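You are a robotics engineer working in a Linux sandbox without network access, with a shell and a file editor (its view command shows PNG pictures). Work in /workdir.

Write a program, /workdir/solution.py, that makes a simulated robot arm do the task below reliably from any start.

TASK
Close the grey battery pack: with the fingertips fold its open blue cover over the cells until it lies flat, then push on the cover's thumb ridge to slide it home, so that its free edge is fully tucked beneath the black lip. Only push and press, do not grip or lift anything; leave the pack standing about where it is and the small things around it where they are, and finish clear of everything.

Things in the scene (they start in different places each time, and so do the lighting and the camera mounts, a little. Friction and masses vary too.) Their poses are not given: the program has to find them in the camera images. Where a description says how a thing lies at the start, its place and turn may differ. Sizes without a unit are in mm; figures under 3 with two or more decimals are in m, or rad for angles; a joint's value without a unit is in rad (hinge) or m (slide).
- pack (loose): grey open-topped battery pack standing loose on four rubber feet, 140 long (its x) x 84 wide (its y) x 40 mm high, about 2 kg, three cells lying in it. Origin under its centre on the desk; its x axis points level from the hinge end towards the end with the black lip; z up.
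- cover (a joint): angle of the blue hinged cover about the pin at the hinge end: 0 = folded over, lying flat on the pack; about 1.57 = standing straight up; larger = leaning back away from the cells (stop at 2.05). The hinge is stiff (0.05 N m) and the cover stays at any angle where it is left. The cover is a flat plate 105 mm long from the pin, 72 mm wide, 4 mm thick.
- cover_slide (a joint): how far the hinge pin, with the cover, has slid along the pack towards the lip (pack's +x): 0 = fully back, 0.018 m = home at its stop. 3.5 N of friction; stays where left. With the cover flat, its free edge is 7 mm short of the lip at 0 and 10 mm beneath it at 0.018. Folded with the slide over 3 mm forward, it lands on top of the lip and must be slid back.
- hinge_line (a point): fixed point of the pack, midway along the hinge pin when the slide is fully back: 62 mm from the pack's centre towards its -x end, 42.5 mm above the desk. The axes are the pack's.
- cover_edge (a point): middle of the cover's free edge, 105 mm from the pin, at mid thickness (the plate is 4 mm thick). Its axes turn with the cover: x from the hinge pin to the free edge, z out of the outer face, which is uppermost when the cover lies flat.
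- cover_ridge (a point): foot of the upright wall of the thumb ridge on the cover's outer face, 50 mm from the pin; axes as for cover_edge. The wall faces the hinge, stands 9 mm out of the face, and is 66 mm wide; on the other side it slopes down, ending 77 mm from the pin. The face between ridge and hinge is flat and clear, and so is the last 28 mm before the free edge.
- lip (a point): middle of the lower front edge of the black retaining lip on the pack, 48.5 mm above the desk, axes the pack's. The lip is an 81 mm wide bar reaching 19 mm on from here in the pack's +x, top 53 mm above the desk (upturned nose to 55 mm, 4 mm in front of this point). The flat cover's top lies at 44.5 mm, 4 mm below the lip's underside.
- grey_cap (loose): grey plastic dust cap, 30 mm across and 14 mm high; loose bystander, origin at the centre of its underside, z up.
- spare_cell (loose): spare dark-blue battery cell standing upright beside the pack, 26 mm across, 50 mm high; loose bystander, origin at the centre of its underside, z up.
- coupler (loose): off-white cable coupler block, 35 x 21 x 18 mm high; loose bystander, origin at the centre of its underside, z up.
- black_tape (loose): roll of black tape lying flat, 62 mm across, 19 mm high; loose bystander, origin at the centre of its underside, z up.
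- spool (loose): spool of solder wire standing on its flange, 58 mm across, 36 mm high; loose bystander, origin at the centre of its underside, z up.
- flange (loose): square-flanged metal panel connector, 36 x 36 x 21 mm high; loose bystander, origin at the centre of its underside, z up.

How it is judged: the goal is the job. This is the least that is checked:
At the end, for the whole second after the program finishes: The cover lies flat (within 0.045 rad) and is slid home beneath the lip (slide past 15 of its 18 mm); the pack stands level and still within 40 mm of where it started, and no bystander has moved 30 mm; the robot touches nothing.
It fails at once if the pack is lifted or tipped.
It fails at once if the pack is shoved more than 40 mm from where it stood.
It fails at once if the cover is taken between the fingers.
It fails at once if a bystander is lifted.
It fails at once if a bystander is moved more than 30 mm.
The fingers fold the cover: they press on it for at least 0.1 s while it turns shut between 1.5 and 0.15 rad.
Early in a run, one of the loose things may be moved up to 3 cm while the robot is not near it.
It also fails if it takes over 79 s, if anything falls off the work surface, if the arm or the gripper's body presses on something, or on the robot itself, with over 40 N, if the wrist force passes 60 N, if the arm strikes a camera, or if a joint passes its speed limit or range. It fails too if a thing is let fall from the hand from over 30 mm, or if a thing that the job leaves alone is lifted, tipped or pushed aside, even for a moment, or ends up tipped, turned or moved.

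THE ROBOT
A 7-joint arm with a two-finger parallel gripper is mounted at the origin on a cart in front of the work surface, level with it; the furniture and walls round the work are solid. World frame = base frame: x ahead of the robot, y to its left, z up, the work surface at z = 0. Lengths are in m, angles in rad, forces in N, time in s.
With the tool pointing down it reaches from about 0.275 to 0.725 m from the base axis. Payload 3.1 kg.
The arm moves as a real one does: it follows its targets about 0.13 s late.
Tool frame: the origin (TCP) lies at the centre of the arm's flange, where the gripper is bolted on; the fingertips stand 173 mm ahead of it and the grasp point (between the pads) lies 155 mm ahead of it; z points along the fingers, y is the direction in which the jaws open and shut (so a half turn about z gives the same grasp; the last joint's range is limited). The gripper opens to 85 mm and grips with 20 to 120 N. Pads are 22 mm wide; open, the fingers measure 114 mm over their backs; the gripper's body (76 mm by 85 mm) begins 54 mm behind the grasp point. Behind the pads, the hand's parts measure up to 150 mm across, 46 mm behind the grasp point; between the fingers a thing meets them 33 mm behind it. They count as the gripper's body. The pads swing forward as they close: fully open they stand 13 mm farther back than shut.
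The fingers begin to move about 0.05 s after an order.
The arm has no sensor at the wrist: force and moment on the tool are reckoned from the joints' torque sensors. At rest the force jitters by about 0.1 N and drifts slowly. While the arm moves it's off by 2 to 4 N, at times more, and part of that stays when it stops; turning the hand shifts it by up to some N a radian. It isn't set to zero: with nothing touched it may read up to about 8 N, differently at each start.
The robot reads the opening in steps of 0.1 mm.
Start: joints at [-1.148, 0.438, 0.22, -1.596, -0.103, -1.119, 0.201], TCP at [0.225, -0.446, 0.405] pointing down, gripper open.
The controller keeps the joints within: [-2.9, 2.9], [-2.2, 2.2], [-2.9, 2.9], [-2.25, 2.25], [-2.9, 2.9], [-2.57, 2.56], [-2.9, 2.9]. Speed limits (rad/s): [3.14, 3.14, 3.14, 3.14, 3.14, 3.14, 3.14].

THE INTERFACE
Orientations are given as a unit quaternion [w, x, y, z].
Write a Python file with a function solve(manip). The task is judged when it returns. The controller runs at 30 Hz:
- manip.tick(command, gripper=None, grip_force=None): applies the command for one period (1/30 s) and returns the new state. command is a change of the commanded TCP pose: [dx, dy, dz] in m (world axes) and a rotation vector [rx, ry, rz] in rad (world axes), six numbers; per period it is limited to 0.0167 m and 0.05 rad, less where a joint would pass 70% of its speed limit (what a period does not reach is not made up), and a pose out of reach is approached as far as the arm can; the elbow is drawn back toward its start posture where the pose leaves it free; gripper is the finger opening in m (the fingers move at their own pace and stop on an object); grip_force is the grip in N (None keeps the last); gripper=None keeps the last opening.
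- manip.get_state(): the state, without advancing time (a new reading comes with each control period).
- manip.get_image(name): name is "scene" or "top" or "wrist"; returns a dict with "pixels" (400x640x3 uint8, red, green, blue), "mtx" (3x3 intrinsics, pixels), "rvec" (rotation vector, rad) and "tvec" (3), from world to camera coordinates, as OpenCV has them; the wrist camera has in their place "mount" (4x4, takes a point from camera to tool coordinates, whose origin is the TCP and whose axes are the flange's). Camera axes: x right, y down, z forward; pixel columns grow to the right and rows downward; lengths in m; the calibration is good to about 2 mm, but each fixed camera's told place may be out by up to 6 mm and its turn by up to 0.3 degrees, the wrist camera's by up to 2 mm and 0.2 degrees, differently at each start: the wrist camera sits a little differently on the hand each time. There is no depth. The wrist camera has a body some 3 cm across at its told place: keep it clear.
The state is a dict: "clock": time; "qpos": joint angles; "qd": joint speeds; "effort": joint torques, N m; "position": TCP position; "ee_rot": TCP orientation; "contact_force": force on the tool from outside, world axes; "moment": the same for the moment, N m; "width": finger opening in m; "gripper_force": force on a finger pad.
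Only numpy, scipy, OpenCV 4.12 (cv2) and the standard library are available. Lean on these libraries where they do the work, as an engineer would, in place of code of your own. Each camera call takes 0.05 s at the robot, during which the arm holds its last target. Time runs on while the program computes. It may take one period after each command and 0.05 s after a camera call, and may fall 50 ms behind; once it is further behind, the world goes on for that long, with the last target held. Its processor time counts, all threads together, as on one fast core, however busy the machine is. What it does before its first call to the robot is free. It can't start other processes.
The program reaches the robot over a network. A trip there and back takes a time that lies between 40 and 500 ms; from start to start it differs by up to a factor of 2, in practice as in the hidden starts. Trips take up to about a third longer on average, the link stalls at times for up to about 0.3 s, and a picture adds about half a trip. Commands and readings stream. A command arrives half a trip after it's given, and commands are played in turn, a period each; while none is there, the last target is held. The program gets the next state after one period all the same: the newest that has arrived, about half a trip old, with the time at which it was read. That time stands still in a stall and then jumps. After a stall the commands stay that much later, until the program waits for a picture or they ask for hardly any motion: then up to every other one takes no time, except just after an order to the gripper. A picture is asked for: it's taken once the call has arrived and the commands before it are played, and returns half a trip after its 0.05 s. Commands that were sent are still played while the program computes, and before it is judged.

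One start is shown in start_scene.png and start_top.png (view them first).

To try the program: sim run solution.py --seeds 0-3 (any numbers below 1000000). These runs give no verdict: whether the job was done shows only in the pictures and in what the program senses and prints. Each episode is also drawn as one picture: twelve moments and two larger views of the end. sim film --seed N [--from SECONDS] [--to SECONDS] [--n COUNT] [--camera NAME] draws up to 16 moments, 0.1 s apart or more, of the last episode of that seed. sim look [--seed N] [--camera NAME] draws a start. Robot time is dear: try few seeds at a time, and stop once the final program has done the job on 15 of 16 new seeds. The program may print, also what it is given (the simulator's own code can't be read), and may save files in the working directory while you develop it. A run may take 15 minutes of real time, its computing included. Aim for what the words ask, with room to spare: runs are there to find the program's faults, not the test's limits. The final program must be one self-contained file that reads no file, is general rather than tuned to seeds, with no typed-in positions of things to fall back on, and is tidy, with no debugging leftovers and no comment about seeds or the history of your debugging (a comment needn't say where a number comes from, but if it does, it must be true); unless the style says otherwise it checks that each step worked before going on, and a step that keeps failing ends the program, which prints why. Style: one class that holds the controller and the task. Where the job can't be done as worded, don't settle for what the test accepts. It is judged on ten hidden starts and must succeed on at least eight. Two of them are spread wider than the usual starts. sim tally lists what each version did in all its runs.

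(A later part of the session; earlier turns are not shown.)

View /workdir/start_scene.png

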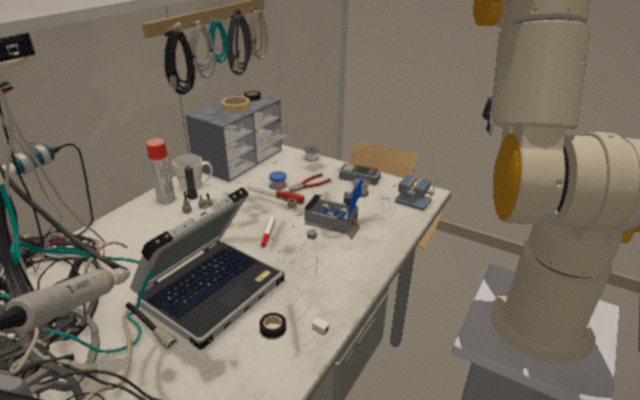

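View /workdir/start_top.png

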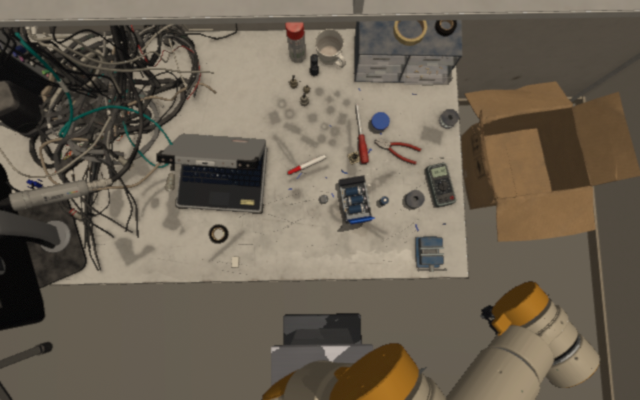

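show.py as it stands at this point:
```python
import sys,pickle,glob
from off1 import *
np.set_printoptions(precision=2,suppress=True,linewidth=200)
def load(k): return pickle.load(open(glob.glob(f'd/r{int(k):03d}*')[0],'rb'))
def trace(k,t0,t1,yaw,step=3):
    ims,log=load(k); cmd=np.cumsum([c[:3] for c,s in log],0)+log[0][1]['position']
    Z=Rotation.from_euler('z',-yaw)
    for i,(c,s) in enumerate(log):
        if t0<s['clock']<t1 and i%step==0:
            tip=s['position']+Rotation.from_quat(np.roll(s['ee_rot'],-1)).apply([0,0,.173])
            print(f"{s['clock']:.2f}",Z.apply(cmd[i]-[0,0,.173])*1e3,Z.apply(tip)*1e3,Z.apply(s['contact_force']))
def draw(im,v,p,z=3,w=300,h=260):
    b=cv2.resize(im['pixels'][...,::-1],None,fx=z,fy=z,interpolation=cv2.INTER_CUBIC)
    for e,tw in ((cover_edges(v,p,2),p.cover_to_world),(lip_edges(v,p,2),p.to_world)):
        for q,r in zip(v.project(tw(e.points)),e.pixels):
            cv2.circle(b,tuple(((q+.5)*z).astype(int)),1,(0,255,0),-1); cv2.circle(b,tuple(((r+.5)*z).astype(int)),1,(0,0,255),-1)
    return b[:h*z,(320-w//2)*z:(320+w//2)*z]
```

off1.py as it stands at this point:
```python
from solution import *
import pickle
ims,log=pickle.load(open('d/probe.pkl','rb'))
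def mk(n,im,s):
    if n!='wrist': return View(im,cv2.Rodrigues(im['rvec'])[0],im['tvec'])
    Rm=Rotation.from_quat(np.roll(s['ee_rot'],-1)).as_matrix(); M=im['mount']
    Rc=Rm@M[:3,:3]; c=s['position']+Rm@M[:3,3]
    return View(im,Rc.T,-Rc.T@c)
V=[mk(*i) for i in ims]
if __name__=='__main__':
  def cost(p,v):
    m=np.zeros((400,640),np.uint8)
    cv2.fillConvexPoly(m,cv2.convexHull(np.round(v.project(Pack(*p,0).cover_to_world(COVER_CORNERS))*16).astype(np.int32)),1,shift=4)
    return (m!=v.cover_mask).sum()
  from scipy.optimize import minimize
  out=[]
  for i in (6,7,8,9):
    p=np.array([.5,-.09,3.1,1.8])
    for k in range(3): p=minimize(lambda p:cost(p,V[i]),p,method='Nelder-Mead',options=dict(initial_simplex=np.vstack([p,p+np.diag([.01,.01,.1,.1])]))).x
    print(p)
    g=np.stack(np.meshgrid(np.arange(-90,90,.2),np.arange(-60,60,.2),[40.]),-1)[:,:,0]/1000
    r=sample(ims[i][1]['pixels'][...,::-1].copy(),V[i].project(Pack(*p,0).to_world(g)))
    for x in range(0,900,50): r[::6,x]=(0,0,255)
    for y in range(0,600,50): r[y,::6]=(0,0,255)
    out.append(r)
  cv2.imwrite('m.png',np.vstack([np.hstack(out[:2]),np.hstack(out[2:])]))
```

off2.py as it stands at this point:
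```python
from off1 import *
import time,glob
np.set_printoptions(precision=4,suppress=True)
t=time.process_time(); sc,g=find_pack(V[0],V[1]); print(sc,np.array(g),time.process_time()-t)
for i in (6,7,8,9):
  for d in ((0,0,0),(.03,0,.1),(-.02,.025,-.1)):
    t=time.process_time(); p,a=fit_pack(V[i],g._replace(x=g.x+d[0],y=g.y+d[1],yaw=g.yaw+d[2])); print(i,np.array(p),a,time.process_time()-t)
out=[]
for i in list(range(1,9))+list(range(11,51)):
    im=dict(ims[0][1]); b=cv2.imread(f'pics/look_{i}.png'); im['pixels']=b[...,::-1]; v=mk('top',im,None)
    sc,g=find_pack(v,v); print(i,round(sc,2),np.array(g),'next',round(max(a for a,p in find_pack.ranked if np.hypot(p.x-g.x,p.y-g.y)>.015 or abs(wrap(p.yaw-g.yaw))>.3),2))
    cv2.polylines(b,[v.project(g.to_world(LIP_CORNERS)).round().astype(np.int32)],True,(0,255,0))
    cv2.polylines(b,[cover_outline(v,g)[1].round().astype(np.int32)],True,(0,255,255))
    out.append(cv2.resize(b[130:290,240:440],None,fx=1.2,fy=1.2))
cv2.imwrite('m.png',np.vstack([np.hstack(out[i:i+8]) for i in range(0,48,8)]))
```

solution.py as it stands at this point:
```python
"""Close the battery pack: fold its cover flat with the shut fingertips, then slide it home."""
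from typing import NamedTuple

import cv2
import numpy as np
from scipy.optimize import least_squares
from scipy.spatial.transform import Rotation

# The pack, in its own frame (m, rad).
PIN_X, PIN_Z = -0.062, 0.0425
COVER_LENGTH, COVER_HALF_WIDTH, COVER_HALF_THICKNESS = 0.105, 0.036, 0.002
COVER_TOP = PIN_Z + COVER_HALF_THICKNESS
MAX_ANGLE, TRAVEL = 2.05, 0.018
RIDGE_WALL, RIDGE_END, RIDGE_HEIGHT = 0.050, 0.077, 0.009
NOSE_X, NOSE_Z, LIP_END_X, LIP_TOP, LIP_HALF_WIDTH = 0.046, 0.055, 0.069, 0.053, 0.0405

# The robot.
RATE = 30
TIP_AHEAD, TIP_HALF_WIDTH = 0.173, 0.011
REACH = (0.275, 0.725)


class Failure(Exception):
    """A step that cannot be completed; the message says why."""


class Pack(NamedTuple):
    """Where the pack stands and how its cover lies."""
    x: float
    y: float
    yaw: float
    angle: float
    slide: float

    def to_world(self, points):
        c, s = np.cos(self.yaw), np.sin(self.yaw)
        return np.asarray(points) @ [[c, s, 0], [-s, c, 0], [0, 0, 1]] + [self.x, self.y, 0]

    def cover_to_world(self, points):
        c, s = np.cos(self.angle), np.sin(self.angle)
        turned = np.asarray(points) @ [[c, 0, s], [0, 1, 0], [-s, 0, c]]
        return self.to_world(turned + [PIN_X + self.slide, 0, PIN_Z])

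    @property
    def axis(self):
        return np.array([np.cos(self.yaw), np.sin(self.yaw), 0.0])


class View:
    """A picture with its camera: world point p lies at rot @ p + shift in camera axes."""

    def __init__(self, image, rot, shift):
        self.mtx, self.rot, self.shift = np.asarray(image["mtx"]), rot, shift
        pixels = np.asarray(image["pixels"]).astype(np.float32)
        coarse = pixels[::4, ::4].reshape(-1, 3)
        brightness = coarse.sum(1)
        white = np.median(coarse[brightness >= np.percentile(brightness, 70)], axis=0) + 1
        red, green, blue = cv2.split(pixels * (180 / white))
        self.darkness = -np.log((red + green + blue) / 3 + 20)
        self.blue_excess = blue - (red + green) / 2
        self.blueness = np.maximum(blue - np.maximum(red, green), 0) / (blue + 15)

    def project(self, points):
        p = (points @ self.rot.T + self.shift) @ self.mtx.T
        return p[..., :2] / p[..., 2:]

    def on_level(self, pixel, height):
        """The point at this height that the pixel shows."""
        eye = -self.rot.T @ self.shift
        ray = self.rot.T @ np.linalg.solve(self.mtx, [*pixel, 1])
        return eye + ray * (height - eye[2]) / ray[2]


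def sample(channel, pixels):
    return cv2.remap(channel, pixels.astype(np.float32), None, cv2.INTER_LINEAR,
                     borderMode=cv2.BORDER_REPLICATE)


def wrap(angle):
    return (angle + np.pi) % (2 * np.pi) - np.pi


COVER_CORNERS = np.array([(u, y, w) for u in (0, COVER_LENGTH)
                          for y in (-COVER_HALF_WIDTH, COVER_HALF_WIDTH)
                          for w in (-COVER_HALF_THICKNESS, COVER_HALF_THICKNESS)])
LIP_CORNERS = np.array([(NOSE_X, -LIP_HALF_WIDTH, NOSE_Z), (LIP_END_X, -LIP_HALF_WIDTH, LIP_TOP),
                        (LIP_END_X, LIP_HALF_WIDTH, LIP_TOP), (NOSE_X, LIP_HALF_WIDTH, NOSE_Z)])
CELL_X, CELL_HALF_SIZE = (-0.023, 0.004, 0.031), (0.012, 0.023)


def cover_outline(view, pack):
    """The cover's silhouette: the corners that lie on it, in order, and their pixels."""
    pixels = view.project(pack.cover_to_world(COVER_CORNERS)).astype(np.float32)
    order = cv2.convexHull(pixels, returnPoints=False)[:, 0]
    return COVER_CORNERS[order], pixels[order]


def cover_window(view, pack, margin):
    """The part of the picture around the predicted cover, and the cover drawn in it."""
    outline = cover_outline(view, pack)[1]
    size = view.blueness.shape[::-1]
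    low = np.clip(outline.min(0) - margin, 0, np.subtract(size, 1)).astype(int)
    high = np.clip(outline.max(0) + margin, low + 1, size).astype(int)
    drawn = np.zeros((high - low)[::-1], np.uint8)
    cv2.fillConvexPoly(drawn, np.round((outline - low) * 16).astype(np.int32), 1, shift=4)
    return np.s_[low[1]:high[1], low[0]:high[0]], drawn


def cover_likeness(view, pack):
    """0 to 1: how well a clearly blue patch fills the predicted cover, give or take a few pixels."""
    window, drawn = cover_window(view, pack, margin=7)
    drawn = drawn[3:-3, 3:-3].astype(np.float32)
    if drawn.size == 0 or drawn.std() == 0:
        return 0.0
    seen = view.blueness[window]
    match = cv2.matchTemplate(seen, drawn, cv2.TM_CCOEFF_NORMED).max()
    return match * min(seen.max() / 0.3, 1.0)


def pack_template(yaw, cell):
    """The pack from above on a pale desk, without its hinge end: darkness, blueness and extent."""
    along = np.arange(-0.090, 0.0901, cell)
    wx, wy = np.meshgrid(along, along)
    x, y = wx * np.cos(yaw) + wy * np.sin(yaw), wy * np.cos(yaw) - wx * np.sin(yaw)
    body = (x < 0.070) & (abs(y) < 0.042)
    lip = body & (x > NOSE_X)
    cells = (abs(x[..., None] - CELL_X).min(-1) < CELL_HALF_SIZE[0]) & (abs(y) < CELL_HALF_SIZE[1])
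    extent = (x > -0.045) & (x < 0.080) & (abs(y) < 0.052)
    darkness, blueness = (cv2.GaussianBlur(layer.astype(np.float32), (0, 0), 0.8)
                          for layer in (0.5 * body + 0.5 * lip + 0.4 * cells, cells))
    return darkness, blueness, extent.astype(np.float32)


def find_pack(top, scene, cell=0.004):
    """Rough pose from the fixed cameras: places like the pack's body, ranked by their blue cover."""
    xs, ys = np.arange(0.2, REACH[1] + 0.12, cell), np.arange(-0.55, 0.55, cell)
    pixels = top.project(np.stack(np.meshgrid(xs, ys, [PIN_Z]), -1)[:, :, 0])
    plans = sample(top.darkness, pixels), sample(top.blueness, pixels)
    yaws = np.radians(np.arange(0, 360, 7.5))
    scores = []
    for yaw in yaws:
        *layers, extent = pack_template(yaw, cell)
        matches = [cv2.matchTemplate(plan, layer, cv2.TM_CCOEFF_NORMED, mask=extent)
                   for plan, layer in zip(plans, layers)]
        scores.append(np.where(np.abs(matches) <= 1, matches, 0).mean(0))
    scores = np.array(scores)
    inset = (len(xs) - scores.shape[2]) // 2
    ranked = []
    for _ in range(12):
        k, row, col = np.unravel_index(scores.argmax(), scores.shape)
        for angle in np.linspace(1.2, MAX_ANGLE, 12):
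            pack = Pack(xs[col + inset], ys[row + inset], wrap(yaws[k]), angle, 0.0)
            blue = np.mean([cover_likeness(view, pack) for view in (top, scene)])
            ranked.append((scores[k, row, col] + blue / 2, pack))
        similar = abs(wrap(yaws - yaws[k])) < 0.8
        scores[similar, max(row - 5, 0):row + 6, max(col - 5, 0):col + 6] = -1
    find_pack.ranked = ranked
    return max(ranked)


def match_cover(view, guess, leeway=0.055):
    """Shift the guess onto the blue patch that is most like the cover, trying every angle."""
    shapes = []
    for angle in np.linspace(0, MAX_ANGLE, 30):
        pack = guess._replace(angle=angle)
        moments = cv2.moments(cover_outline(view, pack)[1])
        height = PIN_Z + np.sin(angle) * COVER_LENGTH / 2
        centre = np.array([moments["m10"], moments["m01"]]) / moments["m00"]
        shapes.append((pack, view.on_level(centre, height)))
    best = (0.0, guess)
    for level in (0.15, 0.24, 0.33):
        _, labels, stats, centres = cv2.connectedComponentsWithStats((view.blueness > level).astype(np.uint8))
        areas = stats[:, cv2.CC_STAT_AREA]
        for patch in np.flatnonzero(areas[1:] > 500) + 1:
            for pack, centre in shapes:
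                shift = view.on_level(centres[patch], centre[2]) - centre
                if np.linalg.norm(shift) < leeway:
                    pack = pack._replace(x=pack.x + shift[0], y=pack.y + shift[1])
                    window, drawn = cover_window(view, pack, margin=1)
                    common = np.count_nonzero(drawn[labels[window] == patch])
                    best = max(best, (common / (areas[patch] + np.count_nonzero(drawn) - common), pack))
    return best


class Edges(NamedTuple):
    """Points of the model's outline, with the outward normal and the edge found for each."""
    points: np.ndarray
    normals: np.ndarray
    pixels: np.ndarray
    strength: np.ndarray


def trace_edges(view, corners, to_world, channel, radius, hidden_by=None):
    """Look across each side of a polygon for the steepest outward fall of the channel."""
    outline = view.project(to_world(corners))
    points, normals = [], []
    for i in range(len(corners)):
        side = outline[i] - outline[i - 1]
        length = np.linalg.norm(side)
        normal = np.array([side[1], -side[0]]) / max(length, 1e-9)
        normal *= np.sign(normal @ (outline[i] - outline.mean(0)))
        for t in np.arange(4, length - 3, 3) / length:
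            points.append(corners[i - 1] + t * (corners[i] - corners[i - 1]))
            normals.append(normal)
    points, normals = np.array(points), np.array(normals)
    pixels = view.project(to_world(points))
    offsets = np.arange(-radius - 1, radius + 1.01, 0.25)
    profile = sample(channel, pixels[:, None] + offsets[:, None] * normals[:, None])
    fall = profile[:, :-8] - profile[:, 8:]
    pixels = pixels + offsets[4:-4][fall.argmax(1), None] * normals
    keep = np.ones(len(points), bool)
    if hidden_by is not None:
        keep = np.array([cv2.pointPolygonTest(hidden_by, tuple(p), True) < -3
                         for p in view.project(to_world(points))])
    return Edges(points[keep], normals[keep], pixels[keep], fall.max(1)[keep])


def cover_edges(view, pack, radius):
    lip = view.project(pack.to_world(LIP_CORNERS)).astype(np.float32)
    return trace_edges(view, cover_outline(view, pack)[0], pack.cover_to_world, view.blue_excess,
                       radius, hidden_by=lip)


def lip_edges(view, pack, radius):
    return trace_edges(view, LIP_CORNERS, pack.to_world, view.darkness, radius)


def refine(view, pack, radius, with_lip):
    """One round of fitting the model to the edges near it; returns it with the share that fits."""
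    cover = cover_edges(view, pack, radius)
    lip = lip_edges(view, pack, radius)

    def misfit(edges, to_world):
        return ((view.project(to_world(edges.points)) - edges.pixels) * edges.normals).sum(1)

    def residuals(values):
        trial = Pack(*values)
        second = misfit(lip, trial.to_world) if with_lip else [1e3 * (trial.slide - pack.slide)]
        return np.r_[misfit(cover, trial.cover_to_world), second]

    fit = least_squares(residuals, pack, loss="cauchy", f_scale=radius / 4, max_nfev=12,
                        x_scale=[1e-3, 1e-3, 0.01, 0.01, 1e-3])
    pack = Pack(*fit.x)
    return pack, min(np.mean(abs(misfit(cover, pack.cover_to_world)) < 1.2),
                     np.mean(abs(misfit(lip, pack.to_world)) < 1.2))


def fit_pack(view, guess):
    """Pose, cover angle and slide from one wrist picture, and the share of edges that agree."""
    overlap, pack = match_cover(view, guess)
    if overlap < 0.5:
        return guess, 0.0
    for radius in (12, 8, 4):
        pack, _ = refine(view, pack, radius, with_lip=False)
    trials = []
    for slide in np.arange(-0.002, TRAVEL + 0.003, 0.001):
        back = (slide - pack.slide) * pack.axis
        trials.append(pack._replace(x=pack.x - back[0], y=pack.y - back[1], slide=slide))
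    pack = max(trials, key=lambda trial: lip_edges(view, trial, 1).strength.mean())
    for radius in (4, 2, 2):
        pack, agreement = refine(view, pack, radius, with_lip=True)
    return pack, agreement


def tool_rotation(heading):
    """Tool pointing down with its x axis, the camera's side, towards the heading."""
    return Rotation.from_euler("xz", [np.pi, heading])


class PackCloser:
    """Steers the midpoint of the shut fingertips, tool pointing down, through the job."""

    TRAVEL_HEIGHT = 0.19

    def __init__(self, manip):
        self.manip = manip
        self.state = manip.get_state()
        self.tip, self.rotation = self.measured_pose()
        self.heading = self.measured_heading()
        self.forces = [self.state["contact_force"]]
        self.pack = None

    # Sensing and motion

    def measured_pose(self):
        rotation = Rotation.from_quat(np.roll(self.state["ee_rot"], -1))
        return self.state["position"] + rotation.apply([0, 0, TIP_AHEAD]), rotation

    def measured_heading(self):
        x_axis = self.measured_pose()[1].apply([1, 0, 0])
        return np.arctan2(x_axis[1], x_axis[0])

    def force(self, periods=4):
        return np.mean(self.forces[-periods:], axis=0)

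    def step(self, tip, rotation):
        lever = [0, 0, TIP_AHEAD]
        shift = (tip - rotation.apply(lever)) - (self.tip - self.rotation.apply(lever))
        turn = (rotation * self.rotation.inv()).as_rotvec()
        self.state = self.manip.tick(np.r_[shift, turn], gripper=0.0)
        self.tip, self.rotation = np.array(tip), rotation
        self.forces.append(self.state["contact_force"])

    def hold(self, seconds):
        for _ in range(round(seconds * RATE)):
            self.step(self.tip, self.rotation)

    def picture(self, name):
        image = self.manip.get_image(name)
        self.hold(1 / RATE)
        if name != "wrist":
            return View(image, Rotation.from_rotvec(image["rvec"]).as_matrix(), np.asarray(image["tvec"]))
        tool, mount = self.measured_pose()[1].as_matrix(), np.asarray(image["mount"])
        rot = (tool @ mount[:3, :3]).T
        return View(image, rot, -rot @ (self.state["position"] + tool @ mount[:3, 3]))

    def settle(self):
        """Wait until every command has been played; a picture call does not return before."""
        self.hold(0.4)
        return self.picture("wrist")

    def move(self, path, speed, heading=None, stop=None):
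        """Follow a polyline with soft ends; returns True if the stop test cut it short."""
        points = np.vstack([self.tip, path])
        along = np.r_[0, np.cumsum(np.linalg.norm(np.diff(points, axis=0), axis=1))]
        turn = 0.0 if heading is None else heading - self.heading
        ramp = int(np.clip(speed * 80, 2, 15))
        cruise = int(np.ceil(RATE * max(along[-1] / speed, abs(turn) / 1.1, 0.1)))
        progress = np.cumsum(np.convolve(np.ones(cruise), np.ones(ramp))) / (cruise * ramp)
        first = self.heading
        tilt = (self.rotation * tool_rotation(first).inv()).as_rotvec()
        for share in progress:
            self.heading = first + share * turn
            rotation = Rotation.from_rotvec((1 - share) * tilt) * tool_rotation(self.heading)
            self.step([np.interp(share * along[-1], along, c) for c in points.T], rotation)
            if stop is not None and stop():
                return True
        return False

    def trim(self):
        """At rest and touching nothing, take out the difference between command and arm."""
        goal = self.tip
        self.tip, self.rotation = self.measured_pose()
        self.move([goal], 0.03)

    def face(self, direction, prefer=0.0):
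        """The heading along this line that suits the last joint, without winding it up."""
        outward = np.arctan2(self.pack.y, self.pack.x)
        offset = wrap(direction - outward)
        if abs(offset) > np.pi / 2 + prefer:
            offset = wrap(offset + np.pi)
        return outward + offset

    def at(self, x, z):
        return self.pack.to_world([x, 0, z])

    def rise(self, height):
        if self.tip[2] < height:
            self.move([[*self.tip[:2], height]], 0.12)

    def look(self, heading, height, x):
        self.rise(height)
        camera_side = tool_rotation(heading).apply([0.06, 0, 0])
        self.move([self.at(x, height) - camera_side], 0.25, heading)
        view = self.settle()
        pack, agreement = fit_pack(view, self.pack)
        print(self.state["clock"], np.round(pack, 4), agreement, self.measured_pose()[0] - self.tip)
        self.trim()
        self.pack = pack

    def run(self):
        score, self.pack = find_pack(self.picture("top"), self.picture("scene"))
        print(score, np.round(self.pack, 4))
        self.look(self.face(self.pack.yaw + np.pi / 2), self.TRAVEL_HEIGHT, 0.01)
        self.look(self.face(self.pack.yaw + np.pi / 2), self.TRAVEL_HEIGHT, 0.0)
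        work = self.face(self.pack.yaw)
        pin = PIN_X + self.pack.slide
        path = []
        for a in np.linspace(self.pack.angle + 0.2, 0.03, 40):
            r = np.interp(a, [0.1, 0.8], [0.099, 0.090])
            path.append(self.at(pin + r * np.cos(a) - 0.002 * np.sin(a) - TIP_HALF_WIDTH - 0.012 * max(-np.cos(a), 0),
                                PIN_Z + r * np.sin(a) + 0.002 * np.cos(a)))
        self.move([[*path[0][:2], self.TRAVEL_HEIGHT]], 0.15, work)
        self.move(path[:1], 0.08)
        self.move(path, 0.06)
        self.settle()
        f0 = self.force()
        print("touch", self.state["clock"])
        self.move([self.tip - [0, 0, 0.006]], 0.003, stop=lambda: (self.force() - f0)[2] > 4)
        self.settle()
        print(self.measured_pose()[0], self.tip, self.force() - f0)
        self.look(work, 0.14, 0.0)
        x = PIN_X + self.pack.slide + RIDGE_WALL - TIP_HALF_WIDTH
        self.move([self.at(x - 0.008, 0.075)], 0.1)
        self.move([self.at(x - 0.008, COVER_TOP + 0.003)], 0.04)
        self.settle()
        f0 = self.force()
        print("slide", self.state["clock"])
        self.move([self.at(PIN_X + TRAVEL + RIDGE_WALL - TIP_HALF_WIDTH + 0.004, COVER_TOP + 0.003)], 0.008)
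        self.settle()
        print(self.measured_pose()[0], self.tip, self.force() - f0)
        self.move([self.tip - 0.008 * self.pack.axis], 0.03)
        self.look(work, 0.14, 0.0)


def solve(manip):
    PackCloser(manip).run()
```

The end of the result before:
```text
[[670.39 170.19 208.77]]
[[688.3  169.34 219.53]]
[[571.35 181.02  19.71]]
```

```bash
cd /workdir; cat > solution.py <<'E'
"""Close the battery pack: fold its cover flat with the shut fingertips, then slide it home.

The fixed cameras find the pack roughly. Before and after every step the wrist camera measures its
pose, the cover's angle and the slide, by fitting the outlines of the blue cover and the black lip.
"""
from collections import namedtuple

import cv2
import numpy as np
from scipy.optimize import least_squares
from scipy.spatial.transform import Rotation

# The pack, in its own frame (m, rad).
HALF_LENGTH, HALF_WIDTH = 0.070, 0.042
PIN_X, PIN_Z, PIN_RADIUS = -0.062, 0.0425, 0.002
COVER_LENGTH, COVER_HALF_WIDTH, COVER_HALF_THICKNESS = 0.105, 0.036, 0.002
COVER_TOP = PIN_Z + COVER_HALF_THICKNESS
MAX_ANGLE, TRAVEL, RIDGE_WALL = 2.05, 0.018, 0.050
NOSE_X, NOSE_Z, LIP_END_X, LIP_TOP, LIP_HALF_WIDTH = 0.046, 0.055, 0.069, 0.053, 0.0405
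LIP_CORNERS = np.array([(NOSE_X, -LIP_HALF_WIDTH, NOSE_Z), (LIP_END_X, -LIP_HALF_WIDTH, LIP_TOP),
                        (LIP_END_X, LIP_HALF_WIDTH, LIP_TOP), (NOSE_X, LIP_HALF_WIDTH, NOSE_Z)])
CELL_X, CELL_HALF_SIZE = (-0.023, 0.004, 0.031), (0.012, 0.023)

# The robot.
RATE = 30
FINGERTIPS = np.array([0, 0, 0.173])
TIP_HALF_WIDTH = 0.011
REACH = (0.275, 0.725)

# The grid on which the top picture is searched.
PLAN_STEP = 0.004
PLAN = np.stack(np.meshgrid(np.arange(0.2, 0.9, PLAN_STEP), np.arange(-0.55, 0.55, PLAN_STEP),
                            [PIN_Z]), -1)[:, :, 0]

Pack = namedtuple("Pack", "x y yaw angle slide")
View = namedtuple("View", "mtx rot eye grey blue_excess blueness")
Edges = namedtuple("Edges", "points normals pixels strength")


# Geometry

def wrap(angle):
    return (angle + np.pi) % (2 * np.pi) - np.pi


def level(direction):
    return np.array([np.cos(direction), np.sin(direction), 0.0])


def from_pack(pack, points):
    c, s = np.cos(pack.yaw), np.sin(pack.yaw)
    return np.asarray(points) @ [[c, s, 0], [-s, c, 0], [0, 0, 1]] + [pack.x, pack.y, 0]


def from_cover(pack, points):
    c, s = np.cos(pack.angle), np.sin(pack.angle)
    turned = np.asarray(points) @ [[c, 0, s], [0, 1, 0], [-s, 0, c]]
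    return from_pack(pack, turned + [PIN_X + pack.slide, 0, PIN_Z])


def tool_rotation(heading, tilt=(0, 0, 0)):
    """Tool pointing down, its camera side towards the heading, then turned by the tilt vector."""
    return Rotation.from_rotvec(tilt) * Rotation.from_euler("xz", [np.pi, heading])


# Pictures

def make_view(image, rot, eye):
    """Colour channels, balanced on the pale desk, of a camera at eye; rot turns world to camera."""
    pixels = np.asarray(image["pixels"]).astype(np.float32)
    coarse = pixels[::4, ::4].reshape(-1, 3)
    brightness = coarse.sum(1)
    white = np.median(coarse[brightness >= np.percentile(brightness, 70)], axis=0) + 1
    red, green, blue = cv2.split(pixels * (180 / white))
    return View(np.asarray(image["mtx"]), rot, eye, grey=(red + green + blue) / 3,
                blue_excess=blue - (red + green) / 2,
                blueness=np.maximum(blue - np.maximum(red, green), 0) / (blue + 15))


def project(view, points):
    rays = (points - view.eye) @ view.rot.T @ view.mtx.T
    return rays[..., :2] / rays[..., 2:]


def back_project(view, pixel, height):
    ray = view.rot.T @ np.linalg.solve(view.mtx, [*pixel, 1])
    return view.eye + ray * (height - view.eye[2]) / ray[2]


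def sample(channel, pixels):
    return cv2.remap(channel, pixels.astype(np.float32), None, cv2.INTER_LINEAR,
                     borderMode=cv2.BORDER_REPLICATE)


def cover_outline(view, pack):
    """The corners on the cover's blue silhouette, in order, and their pixels."""
    hidden_by_pin = PIN_RADIUS * max(np.cos(pack.angle), 0)
    corners = np.array([(u, y, w) for u in (hidden_by_pin, COVER_LENGTH)
                        for y in (-COVER_HALF_WIDTH, COVER_HALF_WIDTH)
                        for w in (-COVER_HALF_THICKNESS, COVER_HALF_THICKNESS)])
    pixels = project(view, from_cover(pack, corners)).astype(np.float32)
    order = cv2.convexHull(pixels, returnPoints=False)[:, 0]
    return corners[order], pixels[order]


def cover_window(view, pack, margin):
    """The part of the picture around the predicted cover, and the cover drawn in it."""
    outline = cover_outline(view, pack)[1]
    size = np.array(view.grey.shape[::-1])
    low = np.clip(outline.min(0) - margin, 0, size - 1).astype(int)
    high = np.clip(outline.max(0) + margin, low + 1, size).astype(int)
    drawn = np.zeros((high - low)[::-1], np.uint8)
    cv2.fillConvexPoly(drawn, np.round((outline - low) * 16).astype(np.int32), 1, shift=4)
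    return np.s_[low[1]:high[1], low[0]:high[0]], drawn


# Rough search in the fixed cameras

def cover_likeness(view, pack):
    """Up to 1: how well a clearly blue patch fills the predicted cover, give or take 3 pixels."""
    window, drawn = cover_window(view, pack, margin=7)
    drawn = drawn[3:-3, 3:-3].astype(np.float32)
    if drawn.size == 0 or drawn.std() == 0:
        return 0.0
    seen = view.blueness[window]
    return cv2.matchTemplate(seen, drawn, cv2.TM_CCOEFF_NORMED).max() * min(seen.max() / 0.3, 1.0)


def pack_template(yaw):
    """The pack from above on a pale desk, without its hinge end: darkness, blueness and extent."""
    along = np.arange(-22, 23) * PLAN_STEP
    wx, wy = np.meshgrid(along, along)
    x, y = wx * np.cos(yaw) + wy * np.sin(yaw), wy * np.cos(yaw) - wx * np.sin(yaw)
    body = (x < HALF_LENGTH) & (abs(y) < HALF_WIDTH)
    lip = body & (x > NOSE_X)
    cells = (abs(x[..., None] - CELL_X).min(-1) < CELL_HALF_SIZE[0]) & (abs(y) < CELL_HALF_SIZE[1])
    extent = (x > -0.045) & (x < HALF_LENGTH + 0.01) & (abs(y) < HALF_WIDTH + 0.01)
    darkness, blueness = (cv2.GaussianBlur(layer.astype(np.float32), (0, 0), 0.8)
                          for layer in (0.5 * body + 0.5 * lip + 0.4 * cells, cells))
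    return darkness, blueness, extent.astype(np.float32)


def find_pack(top, scene):
    """Score (up to 1.5) and pose of the place most like the pack's body with a cover on it."""
    pixels = project(top, PLAN)
    plans = -np.log(sample(top.grey, pixels) + 20), sample(top.blueness, pixels)
    yaws = np.radians(np.arange(0, 360, 7.5))
    scores = []
    for yaw in yaws:
        *layers, extent = pack_template(yaw)
        matches = [cv2.matchTemplate(plan, layer, cv2.TM_CCOEFF_NORMED, mask=extent)
                   for plan, layer in zip(plans, layers)]
        scores.append(np.where(np.abs(matches) <= 1, matches, 0).mean(0))
    scores = np.array(scores)
    inset = len(extent) // 2
    ranked = []
    for _ in range(12):
        k, row, col = np.unravel_index(scores.argmax(), scores.shape)
        for angle in np.linspace(1.2, MAX_ANGLE, 12):
            pack = Pack(*PLAN[row + inset, col + inset, :2], wrap(yaws[k]), angle, 0.0)
            blue = np.mean([cover_likeness(view, pack) for view in (top, scene)])
            ranked.append((scores[k, row, col] + blue / 2, pack))
        similar = abs(wrap(yaws - yaws[k])) < 0.8
        scores[similar, max(row - 5, 0):row + 6, max(col - 5, 0):col + 6] = -1
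    return max(ranked)


def find_bulky_things(top, pack):
    """Points of wide dark areas other than the pack; any of them may be something tall."""
    grey = sample(top.grey, project(top, PLAN))
    dark = grey < 0.42 * np.percentile(grey, 75)
    own = np.vstack([from_pack(pack, LIP_CORNERS), from_cover(pack, cover_outline(top, pack)[0])])
    cells = [(back_project(top, pixel, PIN_Z) - PLAN[0, 0])[:2] / PLAN_STEP
             for pixel in project(top, own)]
    dark = cv2.fillConvexPoly(dark.astype(np.uint8), cv2.convexHull(np.int32(cells)), 0)
    disc = cv2.getStructuringElement(cv2.MORPH_ELLIPSE, (17, 17))
    return PLAN[cv2.morphologyEx(dark, cv2.MORPH_OPEN, disc) > 0][:, :2]


# Fine fit in the wrist camera

def match_cover(view, guess, leeway=0.055):
    """Overlap and pose of the guess shifted onto the blue patch most like the cover at any angle."""
    shapes = []
    for angle in np.linspace(0, MAX_ANGLE, 30):
        pack = guess._replace(angle=angle)
        moments = cv2.moments(cover_outline(view, pack)[1])
        centre = np.array([moments["m10"], moments["m01"]]) / moments["m00"]
        shapes.append((pack, back_project(view, centre, PIN_Z + np.sin(angle) * COVER_LENGTH / 2)))
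    best = (0.0, guess)
    for threshold in (0.15, 0.24, 0.33):
        mask = (view.blueness > threshold).astype(np.uint8)
        _, labels, stats, centres = cv2.connectedComponentsWithStats(mask)
        areas = stats[:, cv2.CC_STAT_AREA]
        for patch in np.flatnonzero(areas[1:] > 400) + 1:
            for pack, centre in shapes:
                shift = back_project(view, centres[patch], centre[2]) - centre
                if np.linalg.norm(shift) < leeway:
                    pack = pack._replace(x=pack.x + shift[0], y=pack.y + shift[1])
                    window, drawn = cover_window(view, pack, margin=1)
                    common = np.count_nonzero(drawn[labels[window] == patch])
                    best = max(best, (common / (areas[patch] + drawn.sum() - common), pack))
    return best


def trace_edges(view, pack, corners, to_world, channel, radius):
    """Along a polygon of the model, find the channel's steepest outward fall within the radius."""
    outline = project(view, to_world(pack, corners))
    points, normals = [], []
    for i in range(len(corners)):
        side = outline[i] - outline[i - 1]
        length = np.linalg.norm(side)
        for distance in np.arange(4, length - 3, 3):
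            normal = np.array([side[1], -side[0]]) / length
            points.append(corners[i - 1] + distance / length * (corners[i] - corners[i - 1]))
            normals.append(normal * np.sign(normal @ (outline[i] - outline.mean(0))))
    points, normals = np.array(points), np.array(normals)
    pixels = project(view, to_world(pack, points))
    offsets = np.arange(-radius - 1, radius + 1.01, 0.25)
    profile = sample(channel, pixels[:, None] + offsets[:, None] * normals[:, None])
    fall = profile[:, :-8] - profile[:, 8:]
    found = pixels + offsets[4:-4][fall.argmax(1), None] * normals
    return Edges(points, normals, found, fall.max(1))


def cover_edges(view, pack, radius):
    """The cover's edges, except where they meet the lip."""
    corners = cover_outline(view, pack)[0]
    edges = trace_edges(view, pack, corners, from_cover, view.blue_excess, radius)
    lip = project(view, from_pack(pack, LIP_CORNERS)).astype(np.float32)
    clear = np.array([cv2.pointPolygonTest(lip, tuple(pixel), True) < -3
                      for pixel in project(view, from_cover(pack, edges.points))])
    return Edges(*(field[clear] for field in edges))


def lip_edges(view, pack, radius):
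    return trace_edges(view, pack, LIP_CORNERS, from_pack, -view.grey, radius)


def misfit(view, pack, edges, to_world):
    return ((project(view, to_world(pack, edges.points)) - edges.pixels) * edges.normals).sum(1)


def refine(view, pack, radius, with_lip):
    """Fit the model, and the camera's height, to the nearby edges; the slide needs the lip."""
    cover, lip = cover_edges(view, pack, radius), lip_edges(view, pack, radius)

    def unpack(values):
        return view._replace(eye=view.eye + [0, 0, values[5]]), Pack(*values[:5])

    def residuals(values):
        seen, trial = unpack(values)
        held = [1e3 * (trial.slide - pack.slide), 1e4 * values[5]]
        return np.r_[misfit(seen, trial, cover, from_cover),
                     misfit(seen, trial, lip, from_pack) if with_lip else held]

    fit = least_squares(residuals, [*pack, 0], loss="cauchy", f_scale=radius / 4, max_nfev=12,
                        x_scale=[1e-3, 1e-3, 0.01, 0.01, 1e-3, 1e-3])
    return unpack(fit.x)


def fit_pack(view, guess):
    """The pack as one wrist picture shows it, and the share of the model's edges that agree."""
    overlap, pack = match_cover(view, guess)
    if overlap < 0.5:
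        return guess, 0.0
    for radius in (12, 8, 4):
        view, pack = refine(view, pack, radius, with_lip=False)
    trials = []
    for slide in np.arange(-0.008, TRAVEL + 0.008, 0.001):
        back = (slide - pack.slide) * level(pack.yaw)
        trials.append(pack._replace(x=pack.x - back[0], y=pack.y - back[1], slide=slide))
    pack = max(trials, key=lambda trial: np.sqrt(lip_edges(view, trial, 1).strength.clip(0)).mean())
    for radius in (4, 2, 2):
        view, pack = refine(view, pack, radius, with_lip=True)
    shares = [np.mean((abs(misfit(view, pack, edges, to_world)) < 1.2) & (edges.strength > 5))
              for edges, to_world in ((cover_edges(view, pack, 3), from_cover),
                                      (lip_edges(view, pack, 3), from_pack))]
    return pack, min(shares)


class PackCloser:
    """Steers the midpoint of the shut fingertips through the job."""

    LOOK_HEIGHT = 0.23      # fingertips, for looking and travelling
    MAX_LEAN = 0.35         # of the hand, while it reaches behind the cover
    FLAT = 0.07             # a cover resting on the lip stands at twice this angle
    HOME = 0.0168           # least measured slide that counts as home
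    CLEARS_LIP = 0.002      # most slide with which the cover is folded flat
    FORCE_LIMIT = 20.0      # any move stops at this change of force
    LAST_START = 64.0       # s; a step begun later might not end in time

    def __init__(self, manip):
        self.manip = manip
        self.state = manip.get_state()
        self.forces = [self.state["contact_force"]]
        self.adopt_measured_pose(near_heading=0.0)
        self.start = self.tip, self.heading
        self.pack = None
        self.bulky = None

    # Sensing

    def measured_pose(self):
        rotation = Rotation.from_quat(np.roll(self.state["ee_rot"], -1))
        return self.state["position"] + rotation.apply(FINGERTIPS), rotation

    def adopt_measured_pose(self, near_heading):
        self.tip, rotation = self.measured_pose()
        side = rotation.apply([1, 0, 0])
        self.heading = near_heading + wrap(np.arctan2(side[1], side[0]) - near_heading)
        self.tilt = (rotation * tool_rotation(self.heading).inv()).as_rotvec()

    def force(self):
        return np.mean(self.forces[-4:], axis=0)

    def picture(self, name):
        image = self.manip.get_image(name)
        self.hold(1 / RATE)
        if name != "wrist":
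            rot = Rotation.from_rotvec(image["rvec"]).as_matrix()
            return make_view(image, rot, -rot.T @ image["tvec"])
        tool, mount = self.measured_pose()[1].as_matrix(), np.asarray(image["mount"])
        return make_view(image, (tool @ mount[:3, :3]).T, self.state["position"] + tool @ mount[:3, 3])

    # Motion

    def command(self, tip, heading, tilt):
        before, after = tool_rotation(self.heading, self.tilt), tool_rotation(heading, tilt)
        shift = (tip - after.apply(FINGERTIPS)) - (self.tip - before.apply(FINGERTIPS))
        self.state = self.manip.tick(np.r_[shift, (after * before.inv()).as_rotvec()], gripper=0.0)
        self.tip, self.heading, self.tilt = tip, heading, tilt
        self.forces.append(self.state["contact_force"])

    def hold(self, seconds):
        for _ in range(round(seconds * RATE)):
            self.command(self.tip, self.heading, self.tilt)

    def settle(self):
        """Come to rest and return the wrist view; the call waits for all commands to be played."""
        self.hold(0.4)
        return self.picture("wrist")

    def move(self, path, speed, heading=None, tilt=None, until=None):
        """Follow a polyline with soft ends, turning evenly; True if `until` cut it short."""
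        points = np.vstack([self.tip, path])
        along = np.r_[0, np.cumsum(np.linalg.norm(np.diff(points, axis=0), axis=1))]
        first_heading, first_tilt, first_force = self.heading, self.tilt, self.force()
        turn = 0.0 if heading is None else heading - first_heading
        lean = np.zeros(3) if tilt is None else tilt - first_tilt
        seconds = max(along[-1] / speed, (abs(turn) + np.linalg.norm(lean)) / 1.1, 0.1)
        cruise, ramp = int(np.ceil(RATE * seconds)), int(np.clip(speed * 80, 2, 15))
        for share in np.cumsum(np.convolve(np.ones(cruise), np.ones(ramp))) / (cruise * ramp):
            tip = np.array([np.interp(share * along[-1], along, axis) for axis in points.T])
            self.command(tip, first_heading + share * turn, first_tilt + share * lean)
            if until is not None and until():
                return True
            if np.linalg.norm(self.force() - first_force) > self.FORCE_LIMIT and self.pressing_on():
                raise RuntimeError(f"the hand ran into something near {np.round(self.tip, 3)}")
        return False

    def trim(self):
        """At rest and touching nothing, take out the difference between command and arm."""
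        goal, heading, tilt = self.tip, self.heading, self.tilt
        self.adopt_measured_pose(near_heading=heading)
        error = np.linalg.norm(goal - self.tip)
        self.move([goal], 0.03, heading, tilt)
        return error

    def arrive(self):
        """Settle on the commanded pose, or give up if the arm cannot get there."""
        for _ in range(3):
            self.settle()
            if self.trim() < 0.004:
                return
        raise RuntimeError(f"the arm does not reach {np.round(self.tip, 3)}")

    def rise(self):
        self.move([[*self.tip[:2], max(self.tip[2], self.LOOK_HEIGHT)]], 0.2, guarded=False)

    def heading_along(self, direction):
        """Of the two headings along a line, the one that keeps the last joint near mid-range."""
        outward = np.arctan2(self.pack.y, self.pack.x)
        options = [outward + wrap(direction + flip - outward) for flip in (0, np.pi)]
        return min(options, key=lambda h: abs(h - outward) + 0.15 * abs(h - self.heading))

    def at(self, x, z):
        return from_pack(self.pack, [x, 0, z])

    # Finding the pack

    def search(self):
        """Find the pack with the fixed cameras, then confirm it from above with the wrist camera."""
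        for _ in range(3):
            top = self.picture("top")
            score, self.pack = find_pack(top, self.picture("scene"))
            if score > 0.9 and self.measure(confirm=True):
                return
            self.move([self.start[0]], 0.3, self.start[1])
        raise RuntimeError("the pack was not found")
E
python - <<'E'
s=open('/workdir/solution.py').read()
s=s.replace("def move(self, path, speed, heading=None, tilt=None, until=None):","def move(self, path, speed, heading=None, tilt=None, until=None, guarded=True):")
s=s.replace("if np.linalg.norm(self.force() - first_force) > self.FORCE_LIMIT and self.pressing_on():","if guarded and np.linalg.norm(self.force() - first_force) > self.FORCE_LIMIT:")
s=s[:s.index("    def search(self):")]+'''    def search(self):
        """Find the pack with the fixed cameras, then confirm it from above with the wrist camera."""
        for _ in range(2):
            top = self.picture("top")
            score, self.pack = find_pack(top, self.picture("scene"))
            self.bulky = find_bulky_things(top, self.pack)
            if score > 0.9 and self.measure(readings=2):
                return
            self.move([self.start[0]], 0.25, self.start[1])
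        raise RuntimeError("the pack was not found")

    def measure(self, readings=1):
        """Update the pack from above until that many readings in a row agree on where it is."""
        agreeing = 0
        for attempt in range(readings + 2):
            # An upright cover fits the picture only when the pack lies across it.
            across = self.pack.angle > 1.0 or (attempt > 0 and agreeing == 0)
            heading = self.heading_along(self.pack.yaw + across * np.pi / 2)
            camera_over = self.at(0.01 * (attempt % 2), self.LOOK_HEIGHT)
            self.rise()
            self.move([camera_over - 0.055 * level(heading)], 0.25, heading, np.zeros(3))
            pack, share = fit_pack(self.settle(), self.pack)
            self.trim()
            if share < 0.6:
                agreeing = 0
                continue
            moved = np.hypot(pack.x - self.pack.x, pack.y - self.pack.y) > 0.003
            agreeing = 1 if moved else agreeing + 1
            self.pack = pack
            if agreeing >= readings:
                return True
        return False

    # The steps

    def fold_point(self, angle):
        """Where the fingertips are while they press near the free edge of the cover at this angle."""
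        radius = np.interp(angle, [0.1, 0.8], [0.099, 0.090])  # ends between ridge and lip
        cos, sin = np.cos(angle), np.sin(angle)
        front = min(radius * cos, COVER_LENGTH * cos) - COVER_HALF_THICKNESS * sin
        return self.at(PIN_X + self.pack.slide + front - TIP_HALF_WIDTH,
                       PIN_Z + radius * sin + COVER_HALF_THICKNESS * cos)

    def escape_direction(self, point):
        """Level vector, of length up to 1, away from bulky things and from the limits of reach."""
        away = np.zeros(2)
        offsets = point[:2] - self.bulky
        distances = np.linalg.norm(offsets, axis=1)
        if np.any(distances < 0.14):
            pull = np.clip(0.14 - distances, 0, None) @ offsets
            away = pull / (np.linalg.norm(pull) + 1e-12) * np.interp(distances.min(), [0.09, 0.14], [1, 0])
        radius = np.linalg.norm(point[:2])
        limits = [REACH[0], REACH[0] + 0.07, REACH[1] - 0.07, REACH[1] + 0.03]
        away = away + point[:2] / radius * np.interp(radius, limits, [1, 0, 0, -1])
        return np.r_[away / max(np.linalg.norm(away), 1), 0]

    def fold(self, to_angle):
        """Reach behind the cover, leaning clear of the surroundings, and follow its arc upright."""
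        angles = np.linspace(self.pack.angle + 0.13, to_angle, 40)
        path = np.array([self.fold_point(angle) for angle in angles])
        away = self.escape_direction(path[0])
        tilt = self.MAX_LEAN * np.cross([0, 0, 1], away)
        up = Rotation.from_rotvec(tilt).apply([0, 0, 1])
        hinge = level(self.pack.yaw + np.pi / 2)
        # Press on the roomier half of the cover, and lean about the point that meets its edge.
        shift = 0.018 * (away @ hinge) * hinge - 0.016 * (up - [0, 0, 1])
        path += np.outer(np.linspace(1, 0, len(path)), shift)
        above = path[0] + up * (self.LOOK_HEIGHT - path[0, 2]) / up[2]
        self.move([above], 0.2, self.heading_along(self.pack.yaw), tilt)
        self.move(path[:1], 0.08)
        self.arrive()
        self.move(path, 0.06, tilt=np.zeros(3))
        self.pack = self.pack._replace(angle=to_angle)

    def press_flat(self):
        """Lower the fingertips the last millimetres, until the cover is felt to rest on the pack."""
        self.settle()
        free = self.force()
        floor = [*self.tip[:2], COVER_TOP - 0.004]
        felt = self.move([floor], 0.003, until=lambda: (self.force() - free)[2] > 3.0)
        print(f"pressed to {self.measured_pose()[0][2] * 1e3:.1f} mm, support felt: {felt}")

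    def push(self, clear, stop, height, stop_force):
        """Come down at x = clear, push along the pack to the end stop near x = stop, back off."""
        sense = np.sign(stop - clear)
        direction = sense * level(self.pack.yaw)
        self.move([self.at(clear, self.LOOK_HEIGHT)], 0.2, self.heading_along(self.pack.yaw))
        self.move([self.at(clear, height + 0.02)], 0.15)
        self.move([self.at(clear, height)], 0.03)
        self.arrive()
        free = self.force()

        def resisted():
            return (free - self.force()) @ direction > stop_force

        felt = (self.move([self.at(stop - sense * 0.002, height)], 0.010, until=resisted)
                or self.move([self.at(stop + sense * 0.006, height)], 0.002, until=resisted))
        print(f"pushed, end stop felt: {felt}")
        self.hold(0.2)
        self.move([self.tip - 0.008 * direction], 0.02, guarded=False)

    def slide_home(self, stop_force):
        """Push on the wall of the thumb ridge."""
        at_wall = PIN_X + RIDGE_WALL - TIP_HALF_WIDTH
        self.push(at_wall + self.pack.slide - 0.008, at_wall + TRAVEL, COVER_TOP + 0.0035, stop_force)

    def slide_back(self, stop_force):
        """Push on the free edge of the nearly folded cover, passing over the lip."""
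        at_edge = PIN_X + COVER_LENGTH * np.cos(self.pack.angle) + TIP_HALF_WIDTH
        height = max(PIN_Z + COVER_LENGTH * np.sin(self.pack.angle) - 0.010, NOSE_Z + 0.001)
        self.push(at_edge + self.pack.slide + 0.008, at_edge, height, stop_force)

    def close(self):
        """Do whichever step the measured state calls for, until the cover is flat and home."""
        self.search()
        tries = {"fold the cover": 0, "slide the cover back": 0, "slide the cover home": 0}
        while True:
            angle, slide = self.pack.angle, self.pack.slide
            print(f"{self.state['clock']:.1f} s: cover at {angle:.3f} rad, slide {slide * 1e3:.1f} mm")
            if angle < self.FLAT and slide > self.HOME:
                return
            if angle < self.FLAT:
                step = "slide the cover home"
            elif slide > self.CLEARS_LIP and angle < 0.4:
                step = "slide the cover back"
            else:
                step = "fold the cover"
            if tries[step] == 3 or self.state["clock"] > self.LAST_START:
                raise RuntimeError(f"could not {step} ({tries[step]} tries)")
            stop_force = 7.0 + 2.0 * tries[step]
            tries[step] += 1
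            if step == "slide the cover home":
                self.slide_home(stop_force)
            elif step == "slide the cover back":
                self.slide_back(stop_force)
            elif slide > self.CLEARS_LIP:
                self.fold(to_angle=0.3)
            else:
                self.fold(to_angle=0.03)
                self.press_flat()
            if not self.measure():
                raise RuntimeError(f"lost sight of the pack after trying to {step}")

    def run(self):
        try:
            self.close()
            print("The pack is closed.")
        except RuntimeError as reason:
            print(f"Giving up: {reason}.")
            self.rise()
        self.hold(0.3)


def solve(manip):
    PackCloser(manip).run()
'''
open('/workdir/solution.py','w').write(s)
E
cat > show.py <<'E'
import sys,pickle,glob
from solution import *
np.set_printoptions(precision=4,suppress=True,linewidth=200)
def load(k): return pickle.load(open(glob.glob(f'd/r{int(k):03d}*')[0],'rb'))
def mk(n,im,s):
    if n!='wrist': r=cv2.Rodrigues(im['rvec'])[0]; return make_view(im,r,-r.T@im['tvec'])
    Rm=Rotation.from_quat(np.roll(s['ee_rot'],-1)).as_matrix(); M=im['mount']
    return make_view(im,(Rm@M[:3,:3]).T,s['position']+Rm@M[:3,3])
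def trace(k,t0,t1,yaw,step=3):
    ims,log=load(k); Z=Rotation.from_euler('z',-yaw)
    for i,(c,s) in enumerate(log):
        if t0<s['clock']<t1 and i%step==0:
            tip=s['position']+Rotation.from_quat(np.roll(s['ee_rot'],-1)).apply([0,0,.173])
            print(f"{s['clock']:.2f}",(Z.apply(c[:3])*1e3).round(2),(Z.apply(tip)*1e3).round(1),Z.apply(s['contact_force']).round(1))
E
cat > off2.py <<'E'
from show import *
import solution as S
_r=S.refine
def r(v,p,*a,**k):
    o=_r(v,p,*a,**k); r.eye=o[0].eye; return o
S.refine=r
ims,log=pickle.load(open('d/probe.pkl','rb'))
sc,g=find_pack(mk(*ims[0]),mk(*ims[1]))
for i in (6,7,8,9):
  for d in ((0,0,0),(.03,0,.1)):
    v=mk(*ims[i]); p,a=fit_pack(v,g._replace(x=g.x+d[0],y=g.y+d[1],yaw=g.yaw+d[2])); print(i,np.array(p),a,r.eye-v.eye)
i2,log=load(1); sc,g=find_pack(mk(*i2[0]),mk(*i2[1]))
for i in (2,3,6,9):
    v=mk(*i2[i]); p,a=fit_pack(v,g); print(i,np.array(p),a,r.eye-v.eye)
out=[]
for i in list(range(1,9))+list(range(11,51)):
    im=dict(ims[0][1]); b=cv2.imread(f'pics/look_{i}.png'); im['pixels']=b[...,::-1]; v=mk('top',im,None)
    sc,g=find_pack(v,v); c=PackCloser.__new__(PackCloser); c.pack=g; c.bulky=find_bulky_things(v,g)
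    pt=c.fold_point(g.angle+.13); aw=c.escape_direction(pt)
    for q in project(v,np.c_[c.bulky,np.full(len(c.bulky),PIN_Z)])[::3]: b[int(q[1]),int(q[0])]=(0,0,255)
    a,e=project(v,np.array([pt,pt+aw*.08])).astype(int)
    cv2.circle(b,tuple(a),3,(0,255,0),-1); cv2.line(b,tuple(a),tuple(e),(0,255,0),2)
    cv2.polylines(b,[project(v,from_pack(g,LIP_CORNERS)).round().astype(np.int32)],True,(0,255,255))
    out.append(b[110:310,220:460])
cv2.imwrite('m.png',np.vstack([np.hstack(out[i:i+8]) for i in range(0,48,8)]))
E
python off2.py
```

View /workdir/m.png

```text
6 [ 0.544  -0.097   3.0484  1.6856 -0.0029] 1.0 [0.     0.     0.0053]
6 [ 0.5439 -0.0971  3.0486  1.6854 -0.0029] 1.0 [0.     0.     0.0053]
7 [ 0.5432 -0.0978  3.0543  1.6778 -0.0019] 0.9846153846153847 [0.     0.     0.0032]
7 [ 0.5432 -0.0978  3.0543  1.6779 -0.0019] 0.9846153846153847 [0.     0.     0.0032]
8 [ 0.5434 -0.0983  3.0532  1.6775 -0.0023] 0.7777777777777778 [0.     0.     0.0037]
8 [ 0.6362 -0.1052  3.0612  0.5134  0.0147] 0.5135135135135135 [0.     0.     0.0088]
9 [ 0.5696 -0.0994  3.0494  1.6747  0.0221] 0.12962962962962962 [0.    0.    0.008]
9 [ 0.5695 -0.0994  3.0494  1.6748  0.0221] 0.14814814814814814 [0.    0.    0.008]
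2 [ 0.5111 -0.0628 -2.8726  1.9886 -0.0019] 0.7142857142857143 [0.     0.     0.0043]
3 [ 0.5108 -0.0627 -2.8743  1.9891 -0.002 ] 0.8732394366197183 [0.     0.     0.0046]
6 [ 0.5126 -0.0623 -2.8743 -0.0124  0.0007] 0.85 [ 0.      0.     -0.0019]
9 [ 0.5119 -0.0625 -2.8732  0.0133  0.0176] 0.9367088607594937 [0.     0.     0.0002]
```

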